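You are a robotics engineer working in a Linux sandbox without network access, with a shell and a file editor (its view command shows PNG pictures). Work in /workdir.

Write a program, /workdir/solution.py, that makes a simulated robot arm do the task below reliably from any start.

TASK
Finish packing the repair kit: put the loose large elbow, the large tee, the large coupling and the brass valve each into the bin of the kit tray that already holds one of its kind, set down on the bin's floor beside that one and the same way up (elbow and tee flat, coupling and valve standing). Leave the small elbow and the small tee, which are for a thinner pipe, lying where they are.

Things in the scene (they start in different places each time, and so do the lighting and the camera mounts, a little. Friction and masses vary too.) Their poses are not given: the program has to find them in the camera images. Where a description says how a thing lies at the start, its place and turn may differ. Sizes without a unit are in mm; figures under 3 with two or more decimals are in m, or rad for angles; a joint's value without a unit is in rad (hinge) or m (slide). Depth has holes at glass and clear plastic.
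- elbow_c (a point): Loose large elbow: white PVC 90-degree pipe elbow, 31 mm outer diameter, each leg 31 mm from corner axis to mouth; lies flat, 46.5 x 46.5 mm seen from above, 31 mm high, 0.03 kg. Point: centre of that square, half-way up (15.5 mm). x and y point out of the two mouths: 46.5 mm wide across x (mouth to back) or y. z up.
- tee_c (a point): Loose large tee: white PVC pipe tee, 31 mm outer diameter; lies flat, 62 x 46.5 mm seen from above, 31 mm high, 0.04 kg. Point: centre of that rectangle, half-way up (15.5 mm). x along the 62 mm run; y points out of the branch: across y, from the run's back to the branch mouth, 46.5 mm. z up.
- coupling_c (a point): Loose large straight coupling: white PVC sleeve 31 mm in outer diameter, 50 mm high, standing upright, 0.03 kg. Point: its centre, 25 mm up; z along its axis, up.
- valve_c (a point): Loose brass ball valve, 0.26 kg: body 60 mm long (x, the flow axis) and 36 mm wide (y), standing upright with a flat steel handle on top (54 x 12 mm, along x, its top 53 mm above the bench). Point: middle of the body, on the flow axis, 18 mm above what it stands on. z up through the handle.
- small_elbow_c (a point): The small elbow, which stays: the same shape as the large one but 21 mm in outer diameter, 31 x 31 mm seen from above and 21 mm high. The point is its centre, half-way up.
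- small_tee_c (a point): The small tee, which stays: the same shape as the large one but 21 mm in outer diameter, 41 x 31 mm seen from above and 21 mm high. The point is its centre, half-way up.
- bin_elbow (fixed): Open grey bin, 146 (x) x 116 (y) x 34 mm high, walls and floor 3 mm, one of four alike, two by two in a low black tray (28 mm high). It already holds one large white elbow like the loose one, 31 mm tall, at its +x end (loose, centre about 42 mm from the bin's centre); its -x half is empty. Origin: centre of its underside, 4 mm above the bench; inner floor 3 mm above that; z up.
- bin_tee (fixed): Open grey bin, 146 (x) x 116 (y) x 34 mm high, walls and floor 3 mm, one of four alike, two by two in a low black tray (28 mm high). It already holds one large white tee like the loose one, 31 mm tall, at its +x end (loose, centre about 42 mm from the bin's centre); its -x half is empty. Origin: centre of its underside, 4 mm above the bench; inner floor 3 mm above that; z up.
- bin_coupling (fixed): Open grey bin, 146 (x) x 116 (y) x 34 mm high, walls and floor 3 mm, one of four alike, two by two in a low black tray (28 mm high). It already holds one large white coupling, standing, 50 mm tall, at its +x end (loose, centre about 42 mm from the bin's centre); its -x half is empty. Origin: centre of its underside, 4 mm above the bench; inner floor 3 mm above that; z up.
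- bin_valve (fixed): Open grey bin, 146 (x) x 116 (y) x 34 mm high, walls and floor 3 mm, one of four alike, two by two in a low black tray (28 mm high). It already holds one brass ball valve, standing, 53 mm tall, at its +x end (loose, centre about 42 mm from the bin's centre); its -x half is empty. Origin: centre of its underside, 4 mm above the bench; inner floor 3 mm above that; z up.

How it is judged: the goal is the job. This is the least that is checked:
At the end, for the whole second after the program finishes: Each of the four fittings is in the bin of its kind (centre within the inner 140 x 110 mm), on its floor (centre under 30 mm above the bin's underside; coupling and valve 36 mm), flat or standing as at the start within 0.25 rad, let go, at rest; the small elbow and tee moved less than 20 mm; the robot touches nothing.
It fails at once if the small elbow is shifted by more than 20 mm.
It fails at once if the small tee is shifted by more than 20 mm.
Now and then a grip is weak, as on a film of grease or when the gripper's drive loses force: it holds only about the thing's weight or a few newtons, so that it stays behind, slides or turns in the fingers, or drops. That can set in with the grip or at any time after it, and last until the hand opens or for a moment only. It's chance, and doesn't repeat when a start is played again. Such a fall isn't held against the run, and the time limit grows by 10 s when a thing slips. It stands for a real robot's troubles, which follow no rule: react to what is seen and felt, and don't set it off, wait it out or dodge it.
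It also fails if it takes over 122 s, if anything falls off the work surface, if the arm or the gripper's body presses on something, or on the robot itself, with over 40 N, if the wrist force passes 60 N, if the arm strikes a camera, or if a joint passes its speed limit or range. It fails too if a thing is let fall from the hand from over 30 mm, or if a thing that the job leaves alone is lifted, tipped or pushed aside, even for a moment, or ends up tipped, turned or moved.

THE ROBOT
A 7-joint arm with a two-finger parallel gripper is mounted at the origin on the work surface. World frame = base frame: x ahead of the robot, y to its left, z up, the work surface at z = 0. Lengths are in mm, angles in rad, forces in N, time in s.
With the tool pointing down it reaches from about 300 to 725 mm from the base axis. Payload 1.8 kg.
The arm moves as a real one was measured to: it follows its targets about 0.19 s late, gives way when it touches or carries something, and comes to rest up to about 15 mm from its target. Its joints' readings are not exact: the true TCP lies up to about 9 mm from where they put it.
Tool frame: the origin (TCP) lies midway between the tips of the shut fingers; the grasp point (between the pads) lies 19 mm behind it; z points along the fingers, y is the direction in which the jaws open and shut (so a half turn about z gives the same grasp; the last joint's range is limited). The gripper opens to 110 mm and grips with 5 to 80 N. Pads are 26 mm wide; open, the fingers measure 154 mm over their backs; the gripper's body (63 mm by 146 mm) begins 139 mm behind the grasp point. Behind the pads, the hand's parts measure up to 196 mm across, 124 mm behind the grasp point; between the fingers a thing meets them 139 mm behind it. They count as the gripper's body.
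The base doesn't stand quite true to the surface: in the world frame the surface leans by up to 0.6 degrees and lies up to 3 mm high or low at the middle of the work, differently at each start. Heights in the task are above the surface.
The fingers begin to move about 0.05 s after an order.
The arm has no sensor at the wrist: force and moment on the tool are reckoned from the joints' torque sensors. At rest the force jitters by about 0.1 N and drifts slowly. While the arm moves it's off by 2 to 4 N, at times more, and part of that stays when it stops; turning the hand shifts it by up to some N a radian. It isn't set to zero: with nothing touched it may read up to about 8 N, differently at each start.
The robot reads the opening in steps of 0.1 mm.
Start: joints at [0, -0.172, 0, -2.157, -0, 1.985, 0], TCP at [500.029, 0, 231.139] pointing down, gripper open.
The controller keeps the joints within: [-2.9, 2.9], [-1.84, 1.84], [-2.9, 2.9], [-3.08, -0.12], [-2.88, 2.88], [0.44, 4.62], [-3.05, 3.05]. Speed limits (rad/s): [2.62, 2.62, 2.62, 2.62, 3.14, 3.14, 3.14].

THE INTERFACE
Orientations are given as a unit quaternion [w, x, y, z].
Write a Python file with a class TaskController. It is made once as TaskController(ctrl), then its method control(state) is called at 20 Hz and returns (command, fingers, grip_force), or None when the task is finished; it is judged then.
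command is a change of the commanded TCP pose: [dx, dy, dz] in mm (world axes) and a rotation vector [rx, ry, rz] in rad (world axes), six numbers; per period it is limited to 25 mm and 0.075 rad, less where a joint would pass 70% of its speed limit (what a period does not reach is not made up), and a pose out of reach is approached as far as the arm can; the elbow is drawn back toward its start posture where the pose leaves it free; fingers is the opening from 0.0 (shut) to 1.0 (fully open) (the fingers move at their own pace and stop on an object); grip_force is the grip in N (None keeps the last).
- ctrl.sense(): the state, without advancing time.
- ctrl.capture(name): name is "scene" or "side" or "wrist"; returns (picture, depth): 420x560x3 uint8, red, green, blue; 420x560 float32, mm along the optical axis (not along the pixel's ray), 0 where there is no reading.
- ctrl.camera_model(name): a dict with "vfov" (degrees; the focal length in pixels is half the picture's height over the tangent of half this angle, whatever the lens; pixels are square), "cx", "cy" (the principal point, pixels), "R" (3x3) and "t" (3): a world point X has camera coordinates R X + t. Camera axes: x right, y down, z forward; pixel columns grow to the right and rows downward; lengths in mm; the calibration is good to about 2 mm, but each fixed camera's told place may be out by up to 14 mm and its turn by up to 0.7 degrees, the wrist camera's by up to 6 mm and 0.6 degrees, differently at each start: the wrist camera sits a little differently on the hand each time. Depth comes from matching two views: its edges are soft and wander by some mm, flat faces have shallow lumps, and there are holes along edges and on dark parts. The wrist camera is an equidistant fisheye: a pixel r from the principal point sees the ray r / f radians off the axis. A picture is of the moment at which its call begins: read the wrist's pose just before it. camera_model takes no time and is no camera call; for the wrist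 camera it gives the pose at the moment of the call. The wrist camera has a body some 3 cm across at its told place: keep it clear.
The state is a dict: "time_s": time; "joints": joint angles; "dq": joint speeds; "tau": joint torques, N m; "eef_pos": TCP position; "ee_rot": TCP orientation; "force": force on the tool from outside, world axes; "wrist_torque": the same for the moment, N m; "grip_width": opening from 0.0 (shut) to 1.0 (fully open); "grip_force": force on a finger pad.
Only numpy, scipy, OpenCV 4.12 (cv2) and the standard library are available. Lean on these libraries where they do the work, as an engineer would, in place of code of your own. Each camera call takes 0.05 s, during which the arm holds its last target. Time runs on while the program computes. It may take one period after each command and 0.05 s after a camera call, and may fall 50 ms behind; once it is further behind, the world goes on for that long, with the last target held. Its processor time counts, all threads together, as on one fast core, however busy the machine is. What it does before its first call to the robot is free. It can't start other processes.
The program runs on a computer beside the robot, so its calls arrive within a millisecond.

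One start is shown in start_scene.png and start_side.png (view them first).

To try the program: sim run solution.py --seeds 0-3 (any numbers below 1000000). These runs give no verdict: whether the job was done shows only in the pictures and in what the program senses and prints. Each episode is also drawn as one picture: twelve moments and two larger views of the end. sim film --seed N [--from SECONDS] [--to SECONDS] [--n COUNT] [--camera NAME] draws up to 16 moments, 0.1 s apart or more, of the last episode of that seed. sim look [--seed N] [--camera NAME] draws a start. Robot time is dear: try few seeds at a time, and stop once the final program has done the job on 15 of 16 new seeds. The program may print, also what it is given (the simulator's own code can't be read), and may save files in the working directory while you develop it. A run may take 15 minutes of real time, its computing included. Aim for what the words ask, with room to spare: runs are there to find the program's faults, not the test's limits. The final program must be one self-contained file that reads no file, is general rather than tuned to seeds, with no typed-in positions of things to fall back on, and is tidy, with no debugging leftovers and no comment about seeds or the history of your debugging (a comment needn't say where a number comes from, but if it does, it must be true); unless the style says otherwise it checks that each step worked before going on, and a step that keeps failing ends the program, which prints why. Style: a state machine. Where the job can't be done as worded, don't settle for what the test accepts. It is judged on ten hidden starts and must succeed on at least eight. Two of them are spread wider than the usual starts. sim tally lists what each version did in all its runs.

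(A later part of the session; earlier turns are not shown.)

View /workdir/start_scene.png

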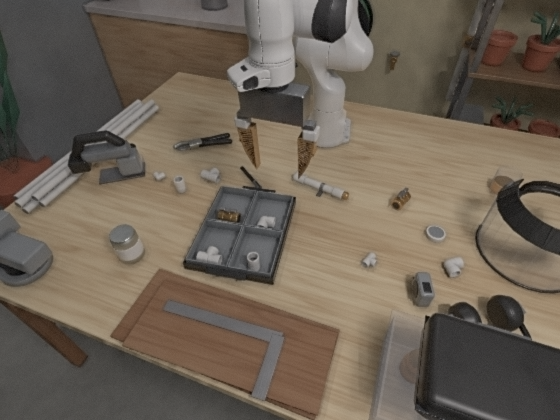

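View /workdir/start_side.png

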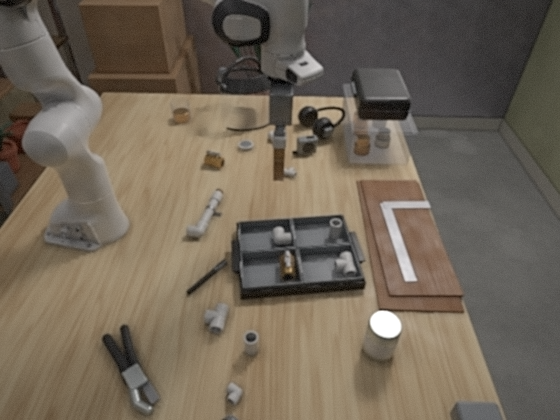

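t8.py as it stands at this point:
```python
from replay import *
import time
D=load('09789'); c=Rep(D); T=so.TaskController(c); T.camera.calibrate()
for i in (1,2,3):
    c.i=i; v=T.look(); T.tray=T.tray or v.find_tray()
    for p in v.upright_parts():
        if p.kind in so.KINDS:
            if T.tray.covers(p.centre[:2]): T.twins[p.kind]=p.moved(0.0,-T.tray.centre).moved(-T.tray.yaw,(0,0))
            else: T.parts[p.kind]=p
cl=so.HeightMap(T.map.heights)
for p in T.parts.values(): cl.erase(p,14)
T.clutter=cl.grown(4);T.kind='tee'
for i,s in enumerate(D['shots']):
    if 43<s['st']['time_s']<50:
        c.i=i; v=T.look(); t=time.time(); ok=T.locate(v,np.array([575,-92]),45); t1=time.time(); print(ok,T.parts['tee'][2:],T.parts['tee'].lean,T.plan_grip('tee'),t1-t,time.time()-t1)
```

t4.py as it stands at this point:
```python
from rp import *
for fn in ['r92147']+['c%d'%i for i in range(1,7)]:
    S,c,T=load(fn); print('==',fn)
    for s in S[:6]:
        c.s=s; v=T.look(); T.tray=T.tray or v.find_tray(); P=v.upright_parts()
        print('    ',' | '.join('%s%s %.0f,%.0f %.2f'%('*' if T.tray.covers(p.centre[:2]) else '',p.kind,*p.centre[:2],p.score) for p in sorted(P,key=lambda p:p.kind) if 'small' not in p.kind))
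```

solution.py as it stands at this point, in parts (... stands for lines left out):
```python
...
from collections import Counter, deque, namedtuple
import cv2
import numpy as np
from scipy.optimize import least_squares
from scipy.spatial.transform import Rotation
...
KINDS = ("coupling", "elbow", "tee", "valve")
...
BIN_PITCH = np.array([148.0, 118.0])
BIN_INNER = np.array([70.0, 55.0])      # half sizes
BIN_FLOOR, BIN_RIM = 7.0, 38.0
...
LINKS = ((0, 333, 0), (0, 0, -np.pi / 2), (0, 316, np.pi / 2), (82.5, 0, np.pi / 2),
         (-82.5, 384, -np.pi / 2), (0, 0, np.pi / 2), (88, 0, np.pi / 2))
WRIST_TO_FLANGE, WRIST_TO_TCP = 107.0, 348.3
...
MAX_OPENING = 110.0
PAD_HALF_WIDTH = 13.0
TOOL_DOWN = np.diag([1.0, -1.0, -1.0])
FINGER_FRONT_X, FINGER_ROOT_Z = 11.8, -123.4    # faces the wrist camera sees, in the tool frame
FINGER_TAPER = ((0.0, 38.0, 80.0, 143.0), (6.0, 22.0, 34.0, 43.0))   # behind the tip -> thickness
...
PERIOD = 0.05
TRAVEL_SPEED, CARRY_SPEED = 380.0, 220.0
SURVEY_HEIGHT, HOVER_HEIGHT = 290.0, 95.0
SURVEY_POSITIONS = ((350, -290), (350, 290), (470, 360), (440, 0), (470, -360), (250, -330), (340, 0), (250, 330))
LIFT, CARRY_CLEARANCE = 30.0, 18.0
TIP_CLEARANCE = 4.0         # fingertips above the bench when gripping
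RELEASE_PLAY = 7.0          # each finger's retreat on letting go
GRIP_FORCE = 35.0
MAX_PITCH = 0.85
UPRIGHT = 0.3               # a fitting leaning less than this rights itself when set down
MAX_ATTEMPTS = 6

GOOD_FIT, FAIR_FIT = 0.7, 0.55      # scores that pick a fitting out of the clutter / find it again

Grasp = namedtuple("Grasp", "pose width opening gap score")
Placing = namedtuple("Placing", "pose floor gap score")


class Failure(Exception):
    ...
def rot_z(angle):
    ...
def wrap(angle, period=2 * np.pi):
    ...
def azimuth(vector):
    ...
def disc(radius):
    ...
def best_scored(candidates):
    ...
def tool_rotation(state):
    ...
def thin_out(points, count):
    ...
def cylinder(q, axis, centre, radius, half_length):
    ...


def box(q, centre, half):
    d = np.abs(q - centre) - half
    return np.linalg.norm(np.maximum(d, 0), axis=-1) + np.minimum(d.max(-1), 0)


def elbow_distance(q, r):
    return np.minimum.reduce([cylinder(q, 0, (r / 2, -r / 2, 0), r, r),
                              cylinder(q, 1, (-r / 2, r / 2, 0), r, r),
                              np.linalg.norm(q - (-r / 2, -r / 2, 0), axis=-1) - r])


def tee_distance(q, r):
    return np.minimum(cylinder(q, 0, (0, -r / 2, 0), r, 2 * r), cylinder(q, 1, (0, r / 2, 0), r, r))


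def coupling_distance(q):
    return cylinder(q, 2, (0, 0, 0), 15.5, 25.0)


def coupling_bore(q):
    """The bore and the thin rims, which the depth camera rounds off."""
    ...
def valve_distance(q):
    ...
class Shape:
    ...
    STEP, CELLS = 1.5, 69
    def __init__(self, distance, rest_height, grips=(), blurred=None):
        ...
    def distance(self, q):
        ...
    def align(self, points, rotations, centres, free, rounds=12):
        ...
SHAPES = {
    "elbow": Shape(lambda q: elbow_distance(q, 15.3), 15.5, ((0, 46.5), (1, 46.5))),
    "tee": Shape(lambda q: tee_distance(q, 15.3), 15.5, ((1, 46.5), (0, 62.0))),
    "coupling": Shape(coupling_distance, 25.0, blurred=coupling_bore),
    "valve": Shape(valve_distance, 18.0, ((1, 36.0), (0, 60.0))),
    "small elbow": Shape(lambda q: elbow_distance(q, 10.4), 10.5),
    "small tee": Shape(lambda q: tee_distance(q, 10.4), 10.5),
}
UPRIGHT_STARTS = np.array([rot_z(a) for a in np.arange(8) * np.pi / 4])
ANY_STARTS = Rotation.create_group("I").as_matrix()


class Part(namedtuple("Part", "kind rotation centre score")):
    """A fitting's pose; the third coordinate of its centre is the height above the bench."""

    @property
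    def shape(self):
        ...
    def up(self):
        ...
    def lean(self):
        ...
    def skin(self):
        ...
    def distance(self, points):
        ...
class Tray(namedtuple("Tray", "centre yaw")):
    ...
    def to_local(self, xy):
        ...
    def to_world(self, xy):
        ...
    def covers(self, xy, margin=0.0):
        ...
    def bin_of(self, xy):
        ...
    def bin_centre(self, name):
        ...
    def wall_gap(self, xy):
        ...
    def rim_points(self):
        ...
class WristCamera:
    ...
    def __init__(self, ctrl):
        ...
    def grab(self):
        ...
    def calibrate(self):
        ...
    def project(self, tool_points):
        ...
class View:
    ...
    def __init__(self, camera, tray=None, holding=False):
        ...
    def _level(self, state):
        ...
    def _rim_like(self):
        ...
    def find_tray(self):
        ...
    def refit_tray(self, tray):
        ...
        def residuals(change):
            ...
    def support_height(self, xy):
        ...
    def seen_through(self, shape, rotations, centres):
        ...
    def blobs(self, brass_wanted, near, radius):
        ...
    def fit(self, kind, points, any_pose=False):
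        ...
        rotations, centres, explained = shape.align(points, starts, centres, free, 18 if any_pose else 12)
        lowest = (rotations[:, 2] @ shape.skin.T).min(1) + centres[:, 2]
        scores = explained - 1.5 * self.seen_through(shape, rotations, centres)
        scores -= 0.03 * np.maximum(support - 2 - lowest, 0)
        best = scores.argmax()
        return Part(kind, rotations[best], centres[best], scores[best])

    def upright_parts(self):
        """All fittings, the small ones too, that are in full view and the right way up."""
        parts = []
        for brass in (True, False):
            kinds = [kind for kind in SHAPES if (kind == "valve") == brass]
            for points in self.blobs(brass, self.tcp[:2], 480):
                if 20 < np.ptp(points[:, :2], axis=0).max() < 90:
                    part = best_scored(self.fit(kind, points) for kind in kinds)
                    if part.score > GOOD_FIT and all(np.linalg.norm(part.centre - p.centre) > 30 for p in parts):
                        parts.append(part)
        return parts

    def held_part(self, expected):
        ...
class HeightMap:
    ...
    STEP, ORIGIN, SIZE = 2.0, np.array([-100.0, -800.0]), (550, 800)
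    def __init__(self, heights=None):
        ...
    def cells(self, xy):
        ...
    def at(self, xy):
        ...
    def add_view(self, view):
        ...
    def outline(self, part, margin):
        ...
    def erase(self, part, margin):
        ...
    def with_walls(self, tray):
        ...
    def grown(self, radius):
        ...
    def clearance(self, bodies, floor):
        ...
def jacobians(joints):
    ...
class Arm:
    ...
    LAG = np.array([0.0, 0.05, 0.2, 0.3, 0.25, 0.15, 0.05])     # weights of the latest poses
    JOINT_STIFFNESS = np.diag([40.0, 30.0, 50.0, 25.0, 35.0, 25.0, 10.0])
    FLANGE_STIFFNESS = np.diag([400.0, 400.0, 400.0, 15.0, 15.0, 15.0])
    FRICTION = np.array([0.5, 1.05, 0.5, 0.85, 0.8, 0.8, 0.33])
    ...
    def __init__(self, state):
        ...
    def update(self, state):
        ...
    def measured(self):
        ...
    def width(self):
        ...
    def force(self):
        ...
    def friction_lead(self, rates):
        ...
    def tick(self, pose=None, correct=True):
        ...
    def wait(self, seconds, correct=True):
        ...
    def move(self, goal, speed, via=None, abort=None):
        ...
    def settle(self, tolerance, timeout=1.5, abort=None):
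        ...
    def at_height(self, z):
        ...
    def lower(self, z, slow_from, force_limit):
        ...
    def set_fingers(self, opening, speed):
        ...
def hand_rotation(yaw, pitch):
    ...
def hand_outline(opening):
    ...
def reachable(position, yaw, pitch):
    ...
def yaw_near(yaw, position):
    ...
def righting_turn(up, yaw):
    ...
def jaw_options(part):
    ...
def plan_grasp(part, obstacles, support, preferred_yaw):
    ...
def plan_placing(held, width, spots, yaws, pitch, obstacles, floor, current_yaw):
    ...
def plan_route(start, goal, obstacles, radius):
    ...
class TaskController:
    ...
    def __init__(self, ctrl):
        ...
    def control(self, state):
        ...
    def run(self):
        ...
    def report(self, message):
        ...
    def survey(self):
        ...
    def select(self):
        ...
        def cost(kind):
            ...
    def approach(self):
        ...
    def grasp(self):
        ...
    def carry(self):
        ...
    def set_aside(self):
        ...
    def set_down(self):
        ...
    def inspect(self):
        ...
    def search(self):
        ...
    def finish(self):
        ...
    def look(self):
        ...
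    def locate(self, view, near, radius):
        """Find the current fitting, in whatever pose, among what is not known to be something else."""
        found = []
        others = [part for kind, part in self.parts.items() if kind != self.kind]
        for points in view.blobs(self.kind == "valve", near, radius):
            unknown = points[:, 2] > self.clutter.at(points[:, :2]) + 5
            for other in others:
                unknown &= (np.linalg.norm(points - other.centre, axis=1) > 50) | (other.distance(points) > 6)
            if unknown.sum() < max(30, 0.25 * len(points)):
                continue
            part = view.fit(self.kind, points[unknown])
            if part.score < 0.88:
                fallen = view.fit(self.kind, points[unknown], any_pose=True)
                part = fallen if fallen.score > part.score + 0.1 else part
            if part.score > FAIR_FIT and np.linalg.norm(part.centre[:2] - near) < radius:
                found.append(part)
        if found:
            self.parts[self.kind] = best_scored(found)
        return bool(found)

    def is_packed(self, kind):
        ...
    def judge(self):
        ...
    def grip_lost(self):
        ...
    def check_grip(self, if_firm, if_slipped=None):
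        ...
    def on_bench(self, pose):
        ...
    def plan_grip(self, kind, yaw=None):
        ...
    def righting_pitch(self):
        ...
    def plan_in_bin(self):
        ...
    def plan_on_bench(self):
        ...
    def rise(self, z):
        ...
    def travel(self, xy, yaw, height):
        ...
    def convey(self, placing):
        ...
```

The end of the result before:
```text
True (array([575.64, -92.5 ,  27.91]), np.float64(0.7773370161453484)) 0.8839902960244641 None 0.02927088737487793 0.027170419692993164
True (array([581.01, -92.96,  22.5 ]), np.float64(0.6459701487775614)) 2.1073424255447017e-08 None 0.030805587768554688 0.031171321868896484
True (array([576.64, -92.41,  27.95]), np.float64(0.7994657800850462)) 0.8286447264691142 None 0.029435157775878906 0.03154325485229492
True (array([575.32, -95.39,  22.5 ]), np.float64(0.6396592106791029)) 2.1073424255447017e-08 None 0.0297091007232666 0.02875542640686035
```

```bash
cd /workdir; python3 - <<'E'
s=open('solution.py').read()
a=s.index('def elbow_distance'); b=s.index('def coupling_distance')
s=s[:a]+'''def socket(q, axis, centre, r):
    """Signed distance to the hollow behind a pipe mouth of outer radius r."""
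    return cylinder(q, axis, centre, 0.62 * r, r)


def elbow_distance(q, r):
    solid = np.minimum.reduce([cylinder(q, 0, (r / 2, -r / 2, 0), r, r),
                               cylinder(q, 1, (-r / 2, r / 2, 0), r, r),
                               np.linalg.norm(q - (-r / 2, -r / 2, 0), axis=-1) - r])
    return np.maximum.reduce([solid, -socket(q, 0, (1.5 * r, -r / 2, 0), r), -socket(q, 1, (-r / 2, 1.5 * r, 0), r)])


def tee_distance(q, r):
    solid = np.minimum(cylinder(q, 0, (0, -r / 2, 0), r, 2 * r), cylinder(q, 1, (0, r / 2, 0), r, r))
    return np.maximum.reduce([solid, -socket(q, 1, (0, 1.5 * r, 0), r),
                              *(-socket(q, 0, (end * r, -r / 2, 0), r) for end in (-2, 2))])


'''+s[b:]
open('solution.py','w').write(s)
E
cat >> t8.py <<'E'
tiles=[]
for i,s in enumerate(D['shots']):
    if 43<s['st']['time_s']<46:
        c.i=i; v=T.look(); im=s['im'][...,::-1].copy()
        for P in v.blobs(False,np.array([575,-92]),45):
            u=P[:,2]>T.clutter.at(P[:,:2])+5
            if u.sum()<30: continue
            p=v.fit('tee',P[u],True); print(p[2:],p.lean,v.seen_through(p.shape,p.rotation[None],p.centre[None]),v.fit('tee',P[u])[2:])
            rr,uu,_=T.camera.project((P[u]-v.tcp)@v.tool); im[rr,uu]=np.where(abs(p.distance(P[u]))[:,None]<3,(0,255,0),(0,0,255)); T.parts['tee']=p
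        tiles.append(im)
ob=T.obstacles('tee');ob.erase(p,6);ob.draw(T.tray.rim_points())
hm=cv2.applyColorMap(np.clip(ob.heights*255/70,0,255).astype(np.uint8),cv2.COLORMAP_TURBO); hm[ob.cells(p.skin()[:,:2])]=255; r,q=ob.cells(p.centre[:2]); tiles.append(cv2.resize(hm[r-52:r+53,q-70:q+70][::-1,::-1],None,fx=4,fy=4,interpolation=0))
cv2.imwrite('v.png',np.hstack(tiles))
print([(np.round(a,1),round(b),round(cc)) for a,b,cc in so.pinches(p,7)])
E
python3 t8.py; python3 t4.py | grep -o '[*]*\(elbow\|tee\) [-0-9,]* [0-9.]*\|==.*' | tr '\n' ';' | cut -c1-1500
```

View /workdir/v.png

```text
True (array([575.59, -93.25,  28.06]), np.float64(0.9437623097366779)) 0.8659180350759539 None 0.03052043914794922 0.02968311309814453
True (array([574.87, -92.74,  28.2 ]), np.float64(0.9436049513831593)) 0.9096603072722786 None 0.031926631927490234 0.029677152633666992
True (array([576.14, -92.9 ,  27.94]), np.float64(0.9548731579926795)) 0.8057449691661817 None 0.030694007873535156 0.0350494384765625
True (array([578.29, -91.75,  28.23]), np.float64(0.9446574587595729)) 0.8641901686573691 None 0.03237295150756836 0.02942657470703125
(array([575.59, -93.25,  28.06]), np.float64(0.9437623097366779)) 0.8659180350759539 [0.] (array([579.21, -94.26,  22.5 ]), np.float64(0.7325016665920123))
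(array([574.87, -92.74,  28.2 ]), np.float64(0.9436049513831593)) 0.9096603072722786 [0.] (array([580.79, -92.99,  22.5 ]), np.float64(0.7673940310202323))
[(array([575.8, -94.4,  22.1,   0.5,   0. ]), 47, 27), (array([ 555.7, -107.5,   22.1,    0.8,    0. ]), 54, 32), (array([583.9, -84.8,  22.1,   0.8,   0. ]), 45, 29), (array([590.8, -74.2,  11. ,   1. ,   0. ]), 45, 31), (array([ 564. , -100.3,   22.1,    1. ,    0. ]), 57, 29), (array([550.6, -90.8,  11. ,   2.9,   0. ]), 43, 31), (array([575.8, -94.4,  22.1,  -2.6,   0. ]), 47, 27), (array([583.9, -84.8,  22.1,  -2.4,   0. ]), 45, 29), (array([ 555.7, -107.5,   22.1,   -2.4,    0. ]), 54, 32), (array([590.8, -74.2,  11. ,  -2.1,   0. ]), 45, 31), (array([ 564. , -100.3,   22.1,   -2.1,    0. ]), 57, 29), (array([550.6, -90.8,  11. ,  -0.3,   0. ]), 43, 31)]
== r92147;*elbow 507,69 0.96;elbow 494,268 0.91;*tee 655,86 0.92;*elbow 507,69 0.96;elbow 493,268 0.93;*tee 654,86 0.93;*elbow 506,68 0.80;*tee 649,81 0.89;elbow 495,267 0.96;*elbow 512,68 0.93;tee 374,341 0.92;elbow 497,269 0.95;*elbow 509,72 0.89;*tee 656,87 0.94;tee 374,341 0.95;*elbow 507,68 0.93;elbow 493,265 0.95;*tee 654,84 0.93;tee 373,339 0.89;== c1;*elbow 561,-60 0.92;*tee 581,66 0.93;elbow 535,-476 0.84;*elbow 557,-62 0.91;*tee 576,61 0.92;*elbow 566,-56 0.85;*tee 582,68 0.92;tee 340,359 0.92;*elbow 562,-62 0.92;*tee 581,65 0.91;== c2;*elbow 705,-64 0.95;elbow 474,245 0.94;*tee 557,-41 0.94;tee 428,-325 0.80;*elbow 704,-66 0.93;elbow 476,243 0.80;*tee 556,-42 0.96;tee 425,-331 0.93;*elbow 706,-64 0.89;elbow 474,244 0.95;*tee 558,-41 0.91;elbow 476,242 0.94;*tee 557,-44 0.95;tee 427,-326 0.83;== c3;*elbow 636,35 0.95;elbow 357,2 0.75;tee 542,374 0.93;*tee 486,35 0.96;*elbow 632,33 0.92;elbow 444,229 0.77;*tee 483,34 0.92;*elbow 636,34 0.92;elbow 446,233 0.94;tee 543,374 0.95;*tee 486,35 0.94;*elbow 634,33 0.97;elbow 445,232 0.91;tee 540,372 0.94;*tee 484,35 0.96;== c4;*elbow 472,-41 0.92;elbow 448,-380 0.97;*tee 633,51 0.96;tee 487,-214 0.94;elbow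 446,-383 0.95;*elbow 469,-43 0.91;*tee 632,47 0.86;tee 485,-216 0.96;*elbow 471,-39 0.89;*tee 633,51 0.93;tee 489,-210 0.84;*elbow 470,-42 0.91;elbow 450,-382 0.86;*tee 634,47 0.92;tee 486,-215 0.93;== c5;*elbow 559,74 0.94;elbow 481,214 0.95;*tee 705,68 0.96;tee 594,277 0.95;*elbow 554,74 0.93;elbow 473,211 0.77;*tee 702,
```

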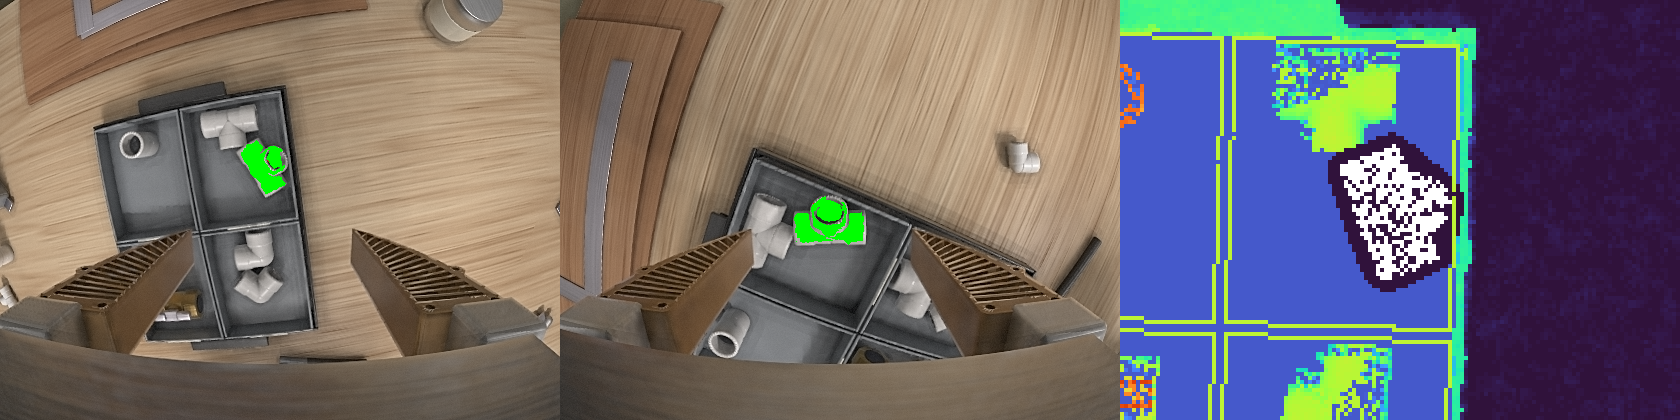

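```bash
cd /workdir; python3 - <<'E'
s=open('solution.py').read()
def rep(a,b,n=1):
    global s
    assert s.count(a)==n,(a,s.count(a)); s=s.replace(a,b)
a=s.index('        centres = (middle[0], middle[1], height)'); b=s.index('    def upright_parts')
s=s[:a]+'''        centres = np.tile((middle[0], middle[1], height), (len(starts), 1))
        for _ in range(2):      # the second round starts all around the best of the first
            rotations, centres, explained = shape.align(points, starts, centres, free, 16 if any_pose else 10)
            lowest = (rotations[:, 2] @ shape.skin.T).min(1) + centres[:, 2]
            scores = explained - 1.5 * self.seen_through(shape, rotations, centres)
            scores -= 0.03 * np.maximum(support - 2 - lowest, 0)
            best = scores.argmax()
            part = Part(kind, rotations[best], centres[best], scores[best])
            starts, centres = np.tile(part.rotation, (len(NUDGES), 1, 1)), part.centre + NUDGES
        return part

    def attached_share(self, part):
        """How much else adjoins the fitting, as a pipe adjoins the elbow of an assembly."""
        points = self.points[self.valid & (self.points[..., 2] > 16)]
        gaps = part.distance(points[np.linalg.norm(points - part.centre, axis=1) < 48])
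        return ((gaps > 5) & (gaps < 12)).sum() / max((gaps < 3).sum(), 1)

'''+s[b:]
rep('''ANY_STARTS =''','''NUDGES = np.array([(x, y, 0.0) for x in (0.0, -6.0, 6.0) for y in (0.0, -6.0, 6.0)])
ANY_STARTS =''')
rep('''                    if part.score > GOOD_FIT and all''','''                    if not self.tray.covers(part.centre[:2]):
                        part = part._replace(score=part.score - self.attached_share(part))
                    if part.score > GOOD_FIT and all''')
rep("if count >= 2 and len(bins) == len(self.parts) == len(KINDS):","if count >= 2 and len(bins) == sum(part.score > SURE_FIT for part in self.parts.values()) == len(KINDS):")
rep("GOOD_FIT, FAIR_FIT = 0.7, 0.55      # scores that pick a fitting out of the clutter / find it again","SURE_FIT, GOOD_FIT, FAIR_FIT = 0.84, 0.7, 0.6       # scores of a shape's fit to the depth")
rep("max(z.max() - 22, floor + TIP_CLEARANCE), 3)","z.max() - 14, 4)")
rep("if part.score < 0.88:","if part.score < 0.9:")
rep("fallen.score > part.score + 0.1 ","fallen.score > part.score + 0.07 ")
open('solution.py','w').write(s)
E
python3 t8.py | head -4; sed -i 's/in S\[:6\]/in S[:5]/' t4.py; time python3 t4.py
```

```text
True (array([575.61, -93.21,  28.05]), np.float64(0.9436906124272234)) 0.8649879792761922 None 0.03335905075073242 0.03352189064025879
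True (array([574.94, -92.66,  28.21]), np.float64(0.9378320877374208)) 0.9128800528219829 None 0.03482460975646973 0.03356361389160156
True (array([575.86, -93.  ,  27.95]), np.float64(0.9554684339363252)) 0.8104135932524789 None 0.032614707946777344 0.03599262237548828
True (array([578.48, -91.67,  28.24]), np.float64(0.9447855863073852)) 0.8662922322557435 None 0.03365159034729004 0.031877756118774414
== r92147
     *coupling 526,-60 0.90 | *elbow 507,69 0.96 | elbow 494,268 0.91 | *tee 655,86 0.93 | *valve 672,-24 0.89 | valve 637,-345 0.90
     *coupling 527,-62 0.90 | *elbow 507,69 0.96 | elbow 493,268 0.93 | *tee 654,86 0.93 | *valve 673,-21 0.89 | valve 638,-344 0.91
     *coupling 527,-61 0.89 | coupling 282,-328 0.91 | *elbow 506,68 0.80 | *tee 649,81 0.89
     *coupling 532,-59 0.92 | elbow 495,267 0.96 | *elbow 511,67 0.93 | tee 374,341 0.92
     *coupling 533,-57 0.88 | elbow 497,269 0.95 | *elbow 509,72 0.90 | *tee 656,87 0.94 | tee 374,341 0.95
== c1
     *coupling 728,36 0.88 | *elbow 561,-60 0.92 | *tee 581,65 0.94 | *valve 707,-75 0.88 | valve 589,336 0.86
     *coupling 720,36 0.84 | coupling 338,-311 0.90 | elbow 537,-476 0.88 | *elbow 557,-62 0.91 | *tee 576,61 0.92 | *valve 702,-80 0.87
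     *elbow 566,-59 0.87 | *tee 582,68 0.92 | tee 340,360 0.91 | valve 595,342 0.78 | *valve 709,-74 0.86
     coupling 343,-308 0.92 | *elbow 562,-62 0.92 | *tee 582,66 0.92 | valve 590,335 0.88
== c2
     *coupling 568,68 0.92 | coupling 456,429 0.92 | *elbow 706,-64 0.95 | elbow 474,245 0.94 | *tee 557,-41 0.94 | tee 427,-333 0.91 | *valve 714,57 0.90
     *coupling 568,66 0.92 | *elbow 704,-66 0.93 | elbow 475,243 0.78 | *tee 556,-42 0.96 | tee 425,-333 0.93 | *valve 714,53 0.87 | valve 475,-177 0.87
     coupling 459,428 0.89 | *coupling 567,67 0.89 | *elbow 706,-64 0.89 | elbow 474,244 0.95 | *tee 558,-41 0.91 | *valve 714,56 0.88 | valve 474,-175 0.86
     *coupling 570,67 0.88 | coupling 458,425 0.90 | elbow 476,242 0.94 | *tee 557,-44 0.95 | tee 427,-333 0.92 | valve 474,-176 0.87
== c3
     *coupling 642,-89 0.92 | *elbow 636,35 0.95 | tee 542,373 0.93 | *tee 486,35 0.96 | *valve 489,-85 0.90
     *coupling 634,-89 0.90 | *elbow 632,33 0.92 | elbow 442,232 0.79 | *tee 482,34 0.92 | *valve 485,-86 0.89 | valve 318,-292 0.90
     coupling 532,463 0.89 | *coupling 638,-86 0.86 | *elbow 636,34 0.93 | elbow 445,232 0.93 | tee 543,374 0.95 | *tee 486,35 0.94
     *coupling 638,-90 0.88 | coupling 533,457 0.80 | *elbow 634,33 0.97 | elbow 445,232 0.91 | tee 540,372 0.95 | *tee 484,35 0.96 | *valve 489,-85 0.89
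== c4
     *coupling 612,-66 0.87 | coupling 492,302 0.92 | *elbow 469,-39 0.92 | elbow 448,-380 0.97 | *tee 633,51 0.96 | tee 487,-214 0.94 | valve 633,-234 0.92 | *valve 488,73 0.90
     *coupling 611,-68 0.91 | elbow 446,-383 0.95 | *elbow 469,-43 0.91 | *tee 632,46 0.87 | tee 485,-216 0.96 | valve 633,-239 0.87 | *valve 487,67 0.85
     coupling 491,304 0.83 | *coupling 615,-63 0.91 | *elbow 471,-39 0.89 | *tee 633,51 0.93 | tee 489,-212 0.83 | *valve 488,72 0.87
     *coupling 615,-66 0.92 | coupling 494,302 0.93 | *elbow 468,-41 0.92 | elbow 450,-382 0.86 | *tee 634,47 0.92 | tee 487,-217 0.93 | valve 632,-235 0.88 | *valve 487,72 0.88
== c5
     *coupling 697,-59 0.88 | *elbow 559,74 0.94 | elbow 481,214 0.95 | *tee 705,68 0.96 | tee 594,277 0.95 | *valve 546,-41 0.90 | valve 491,361 0.81
     *coupling 688,-57 0.90 | coupling 436,-177 0.89 | *elbow 554,74 0.93 | elbow 473,212 0.80 | *tee 702,66 0.88 | *valve 542,-45 0.87
     *coupling 697,-56 0.83 | coupling 446,-176 0.89 | *elbow 560,75 0.96 | elbow 482,216 0.92 | *tee 709,72 0.93 | tee 596,278 0.96 | valve 500,361 0.89 | *valve 549,-41 0.90
     coupling 442,-180 0.91 | *elbow 559,73 0.95 | elbow 480,215 0.91 | tee 594,275 0.94 | *valve 546,-40 0.89 | valve 493,359 0.86
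== c6
     *coupling 635,52 0.92 | coupling 533,383 0.93 | *elbow 480,-58 0.90 | *tee 627,-62 0.95 | tee 607,-229 0.92 | *valve 487,61 0.91
     *coupling 631,46 0.79 | *elbow 478,-59 0.93 | tee 601,-229 0.95 | *tee 624,-65 0.90 | valve 377,-291 0.89
     coupling 539,382 0.88 | *coupling 637,50 0.89 | elbow 446,254 0.94 | *elbow 484,-57 0.89 | *tee 630,-60 0.88
     *coupling 635,51 0.84 | coupling 536,384 0.81 | *elbow 479,-58 0.95 | elbow 449,253 0.87 | *tee 628,-64 0.96 | tee 606,-229 0.91 | valve 381,-288 0.89

real	0m9.566s
user	0m12.832s
sys	0m0.180s
```

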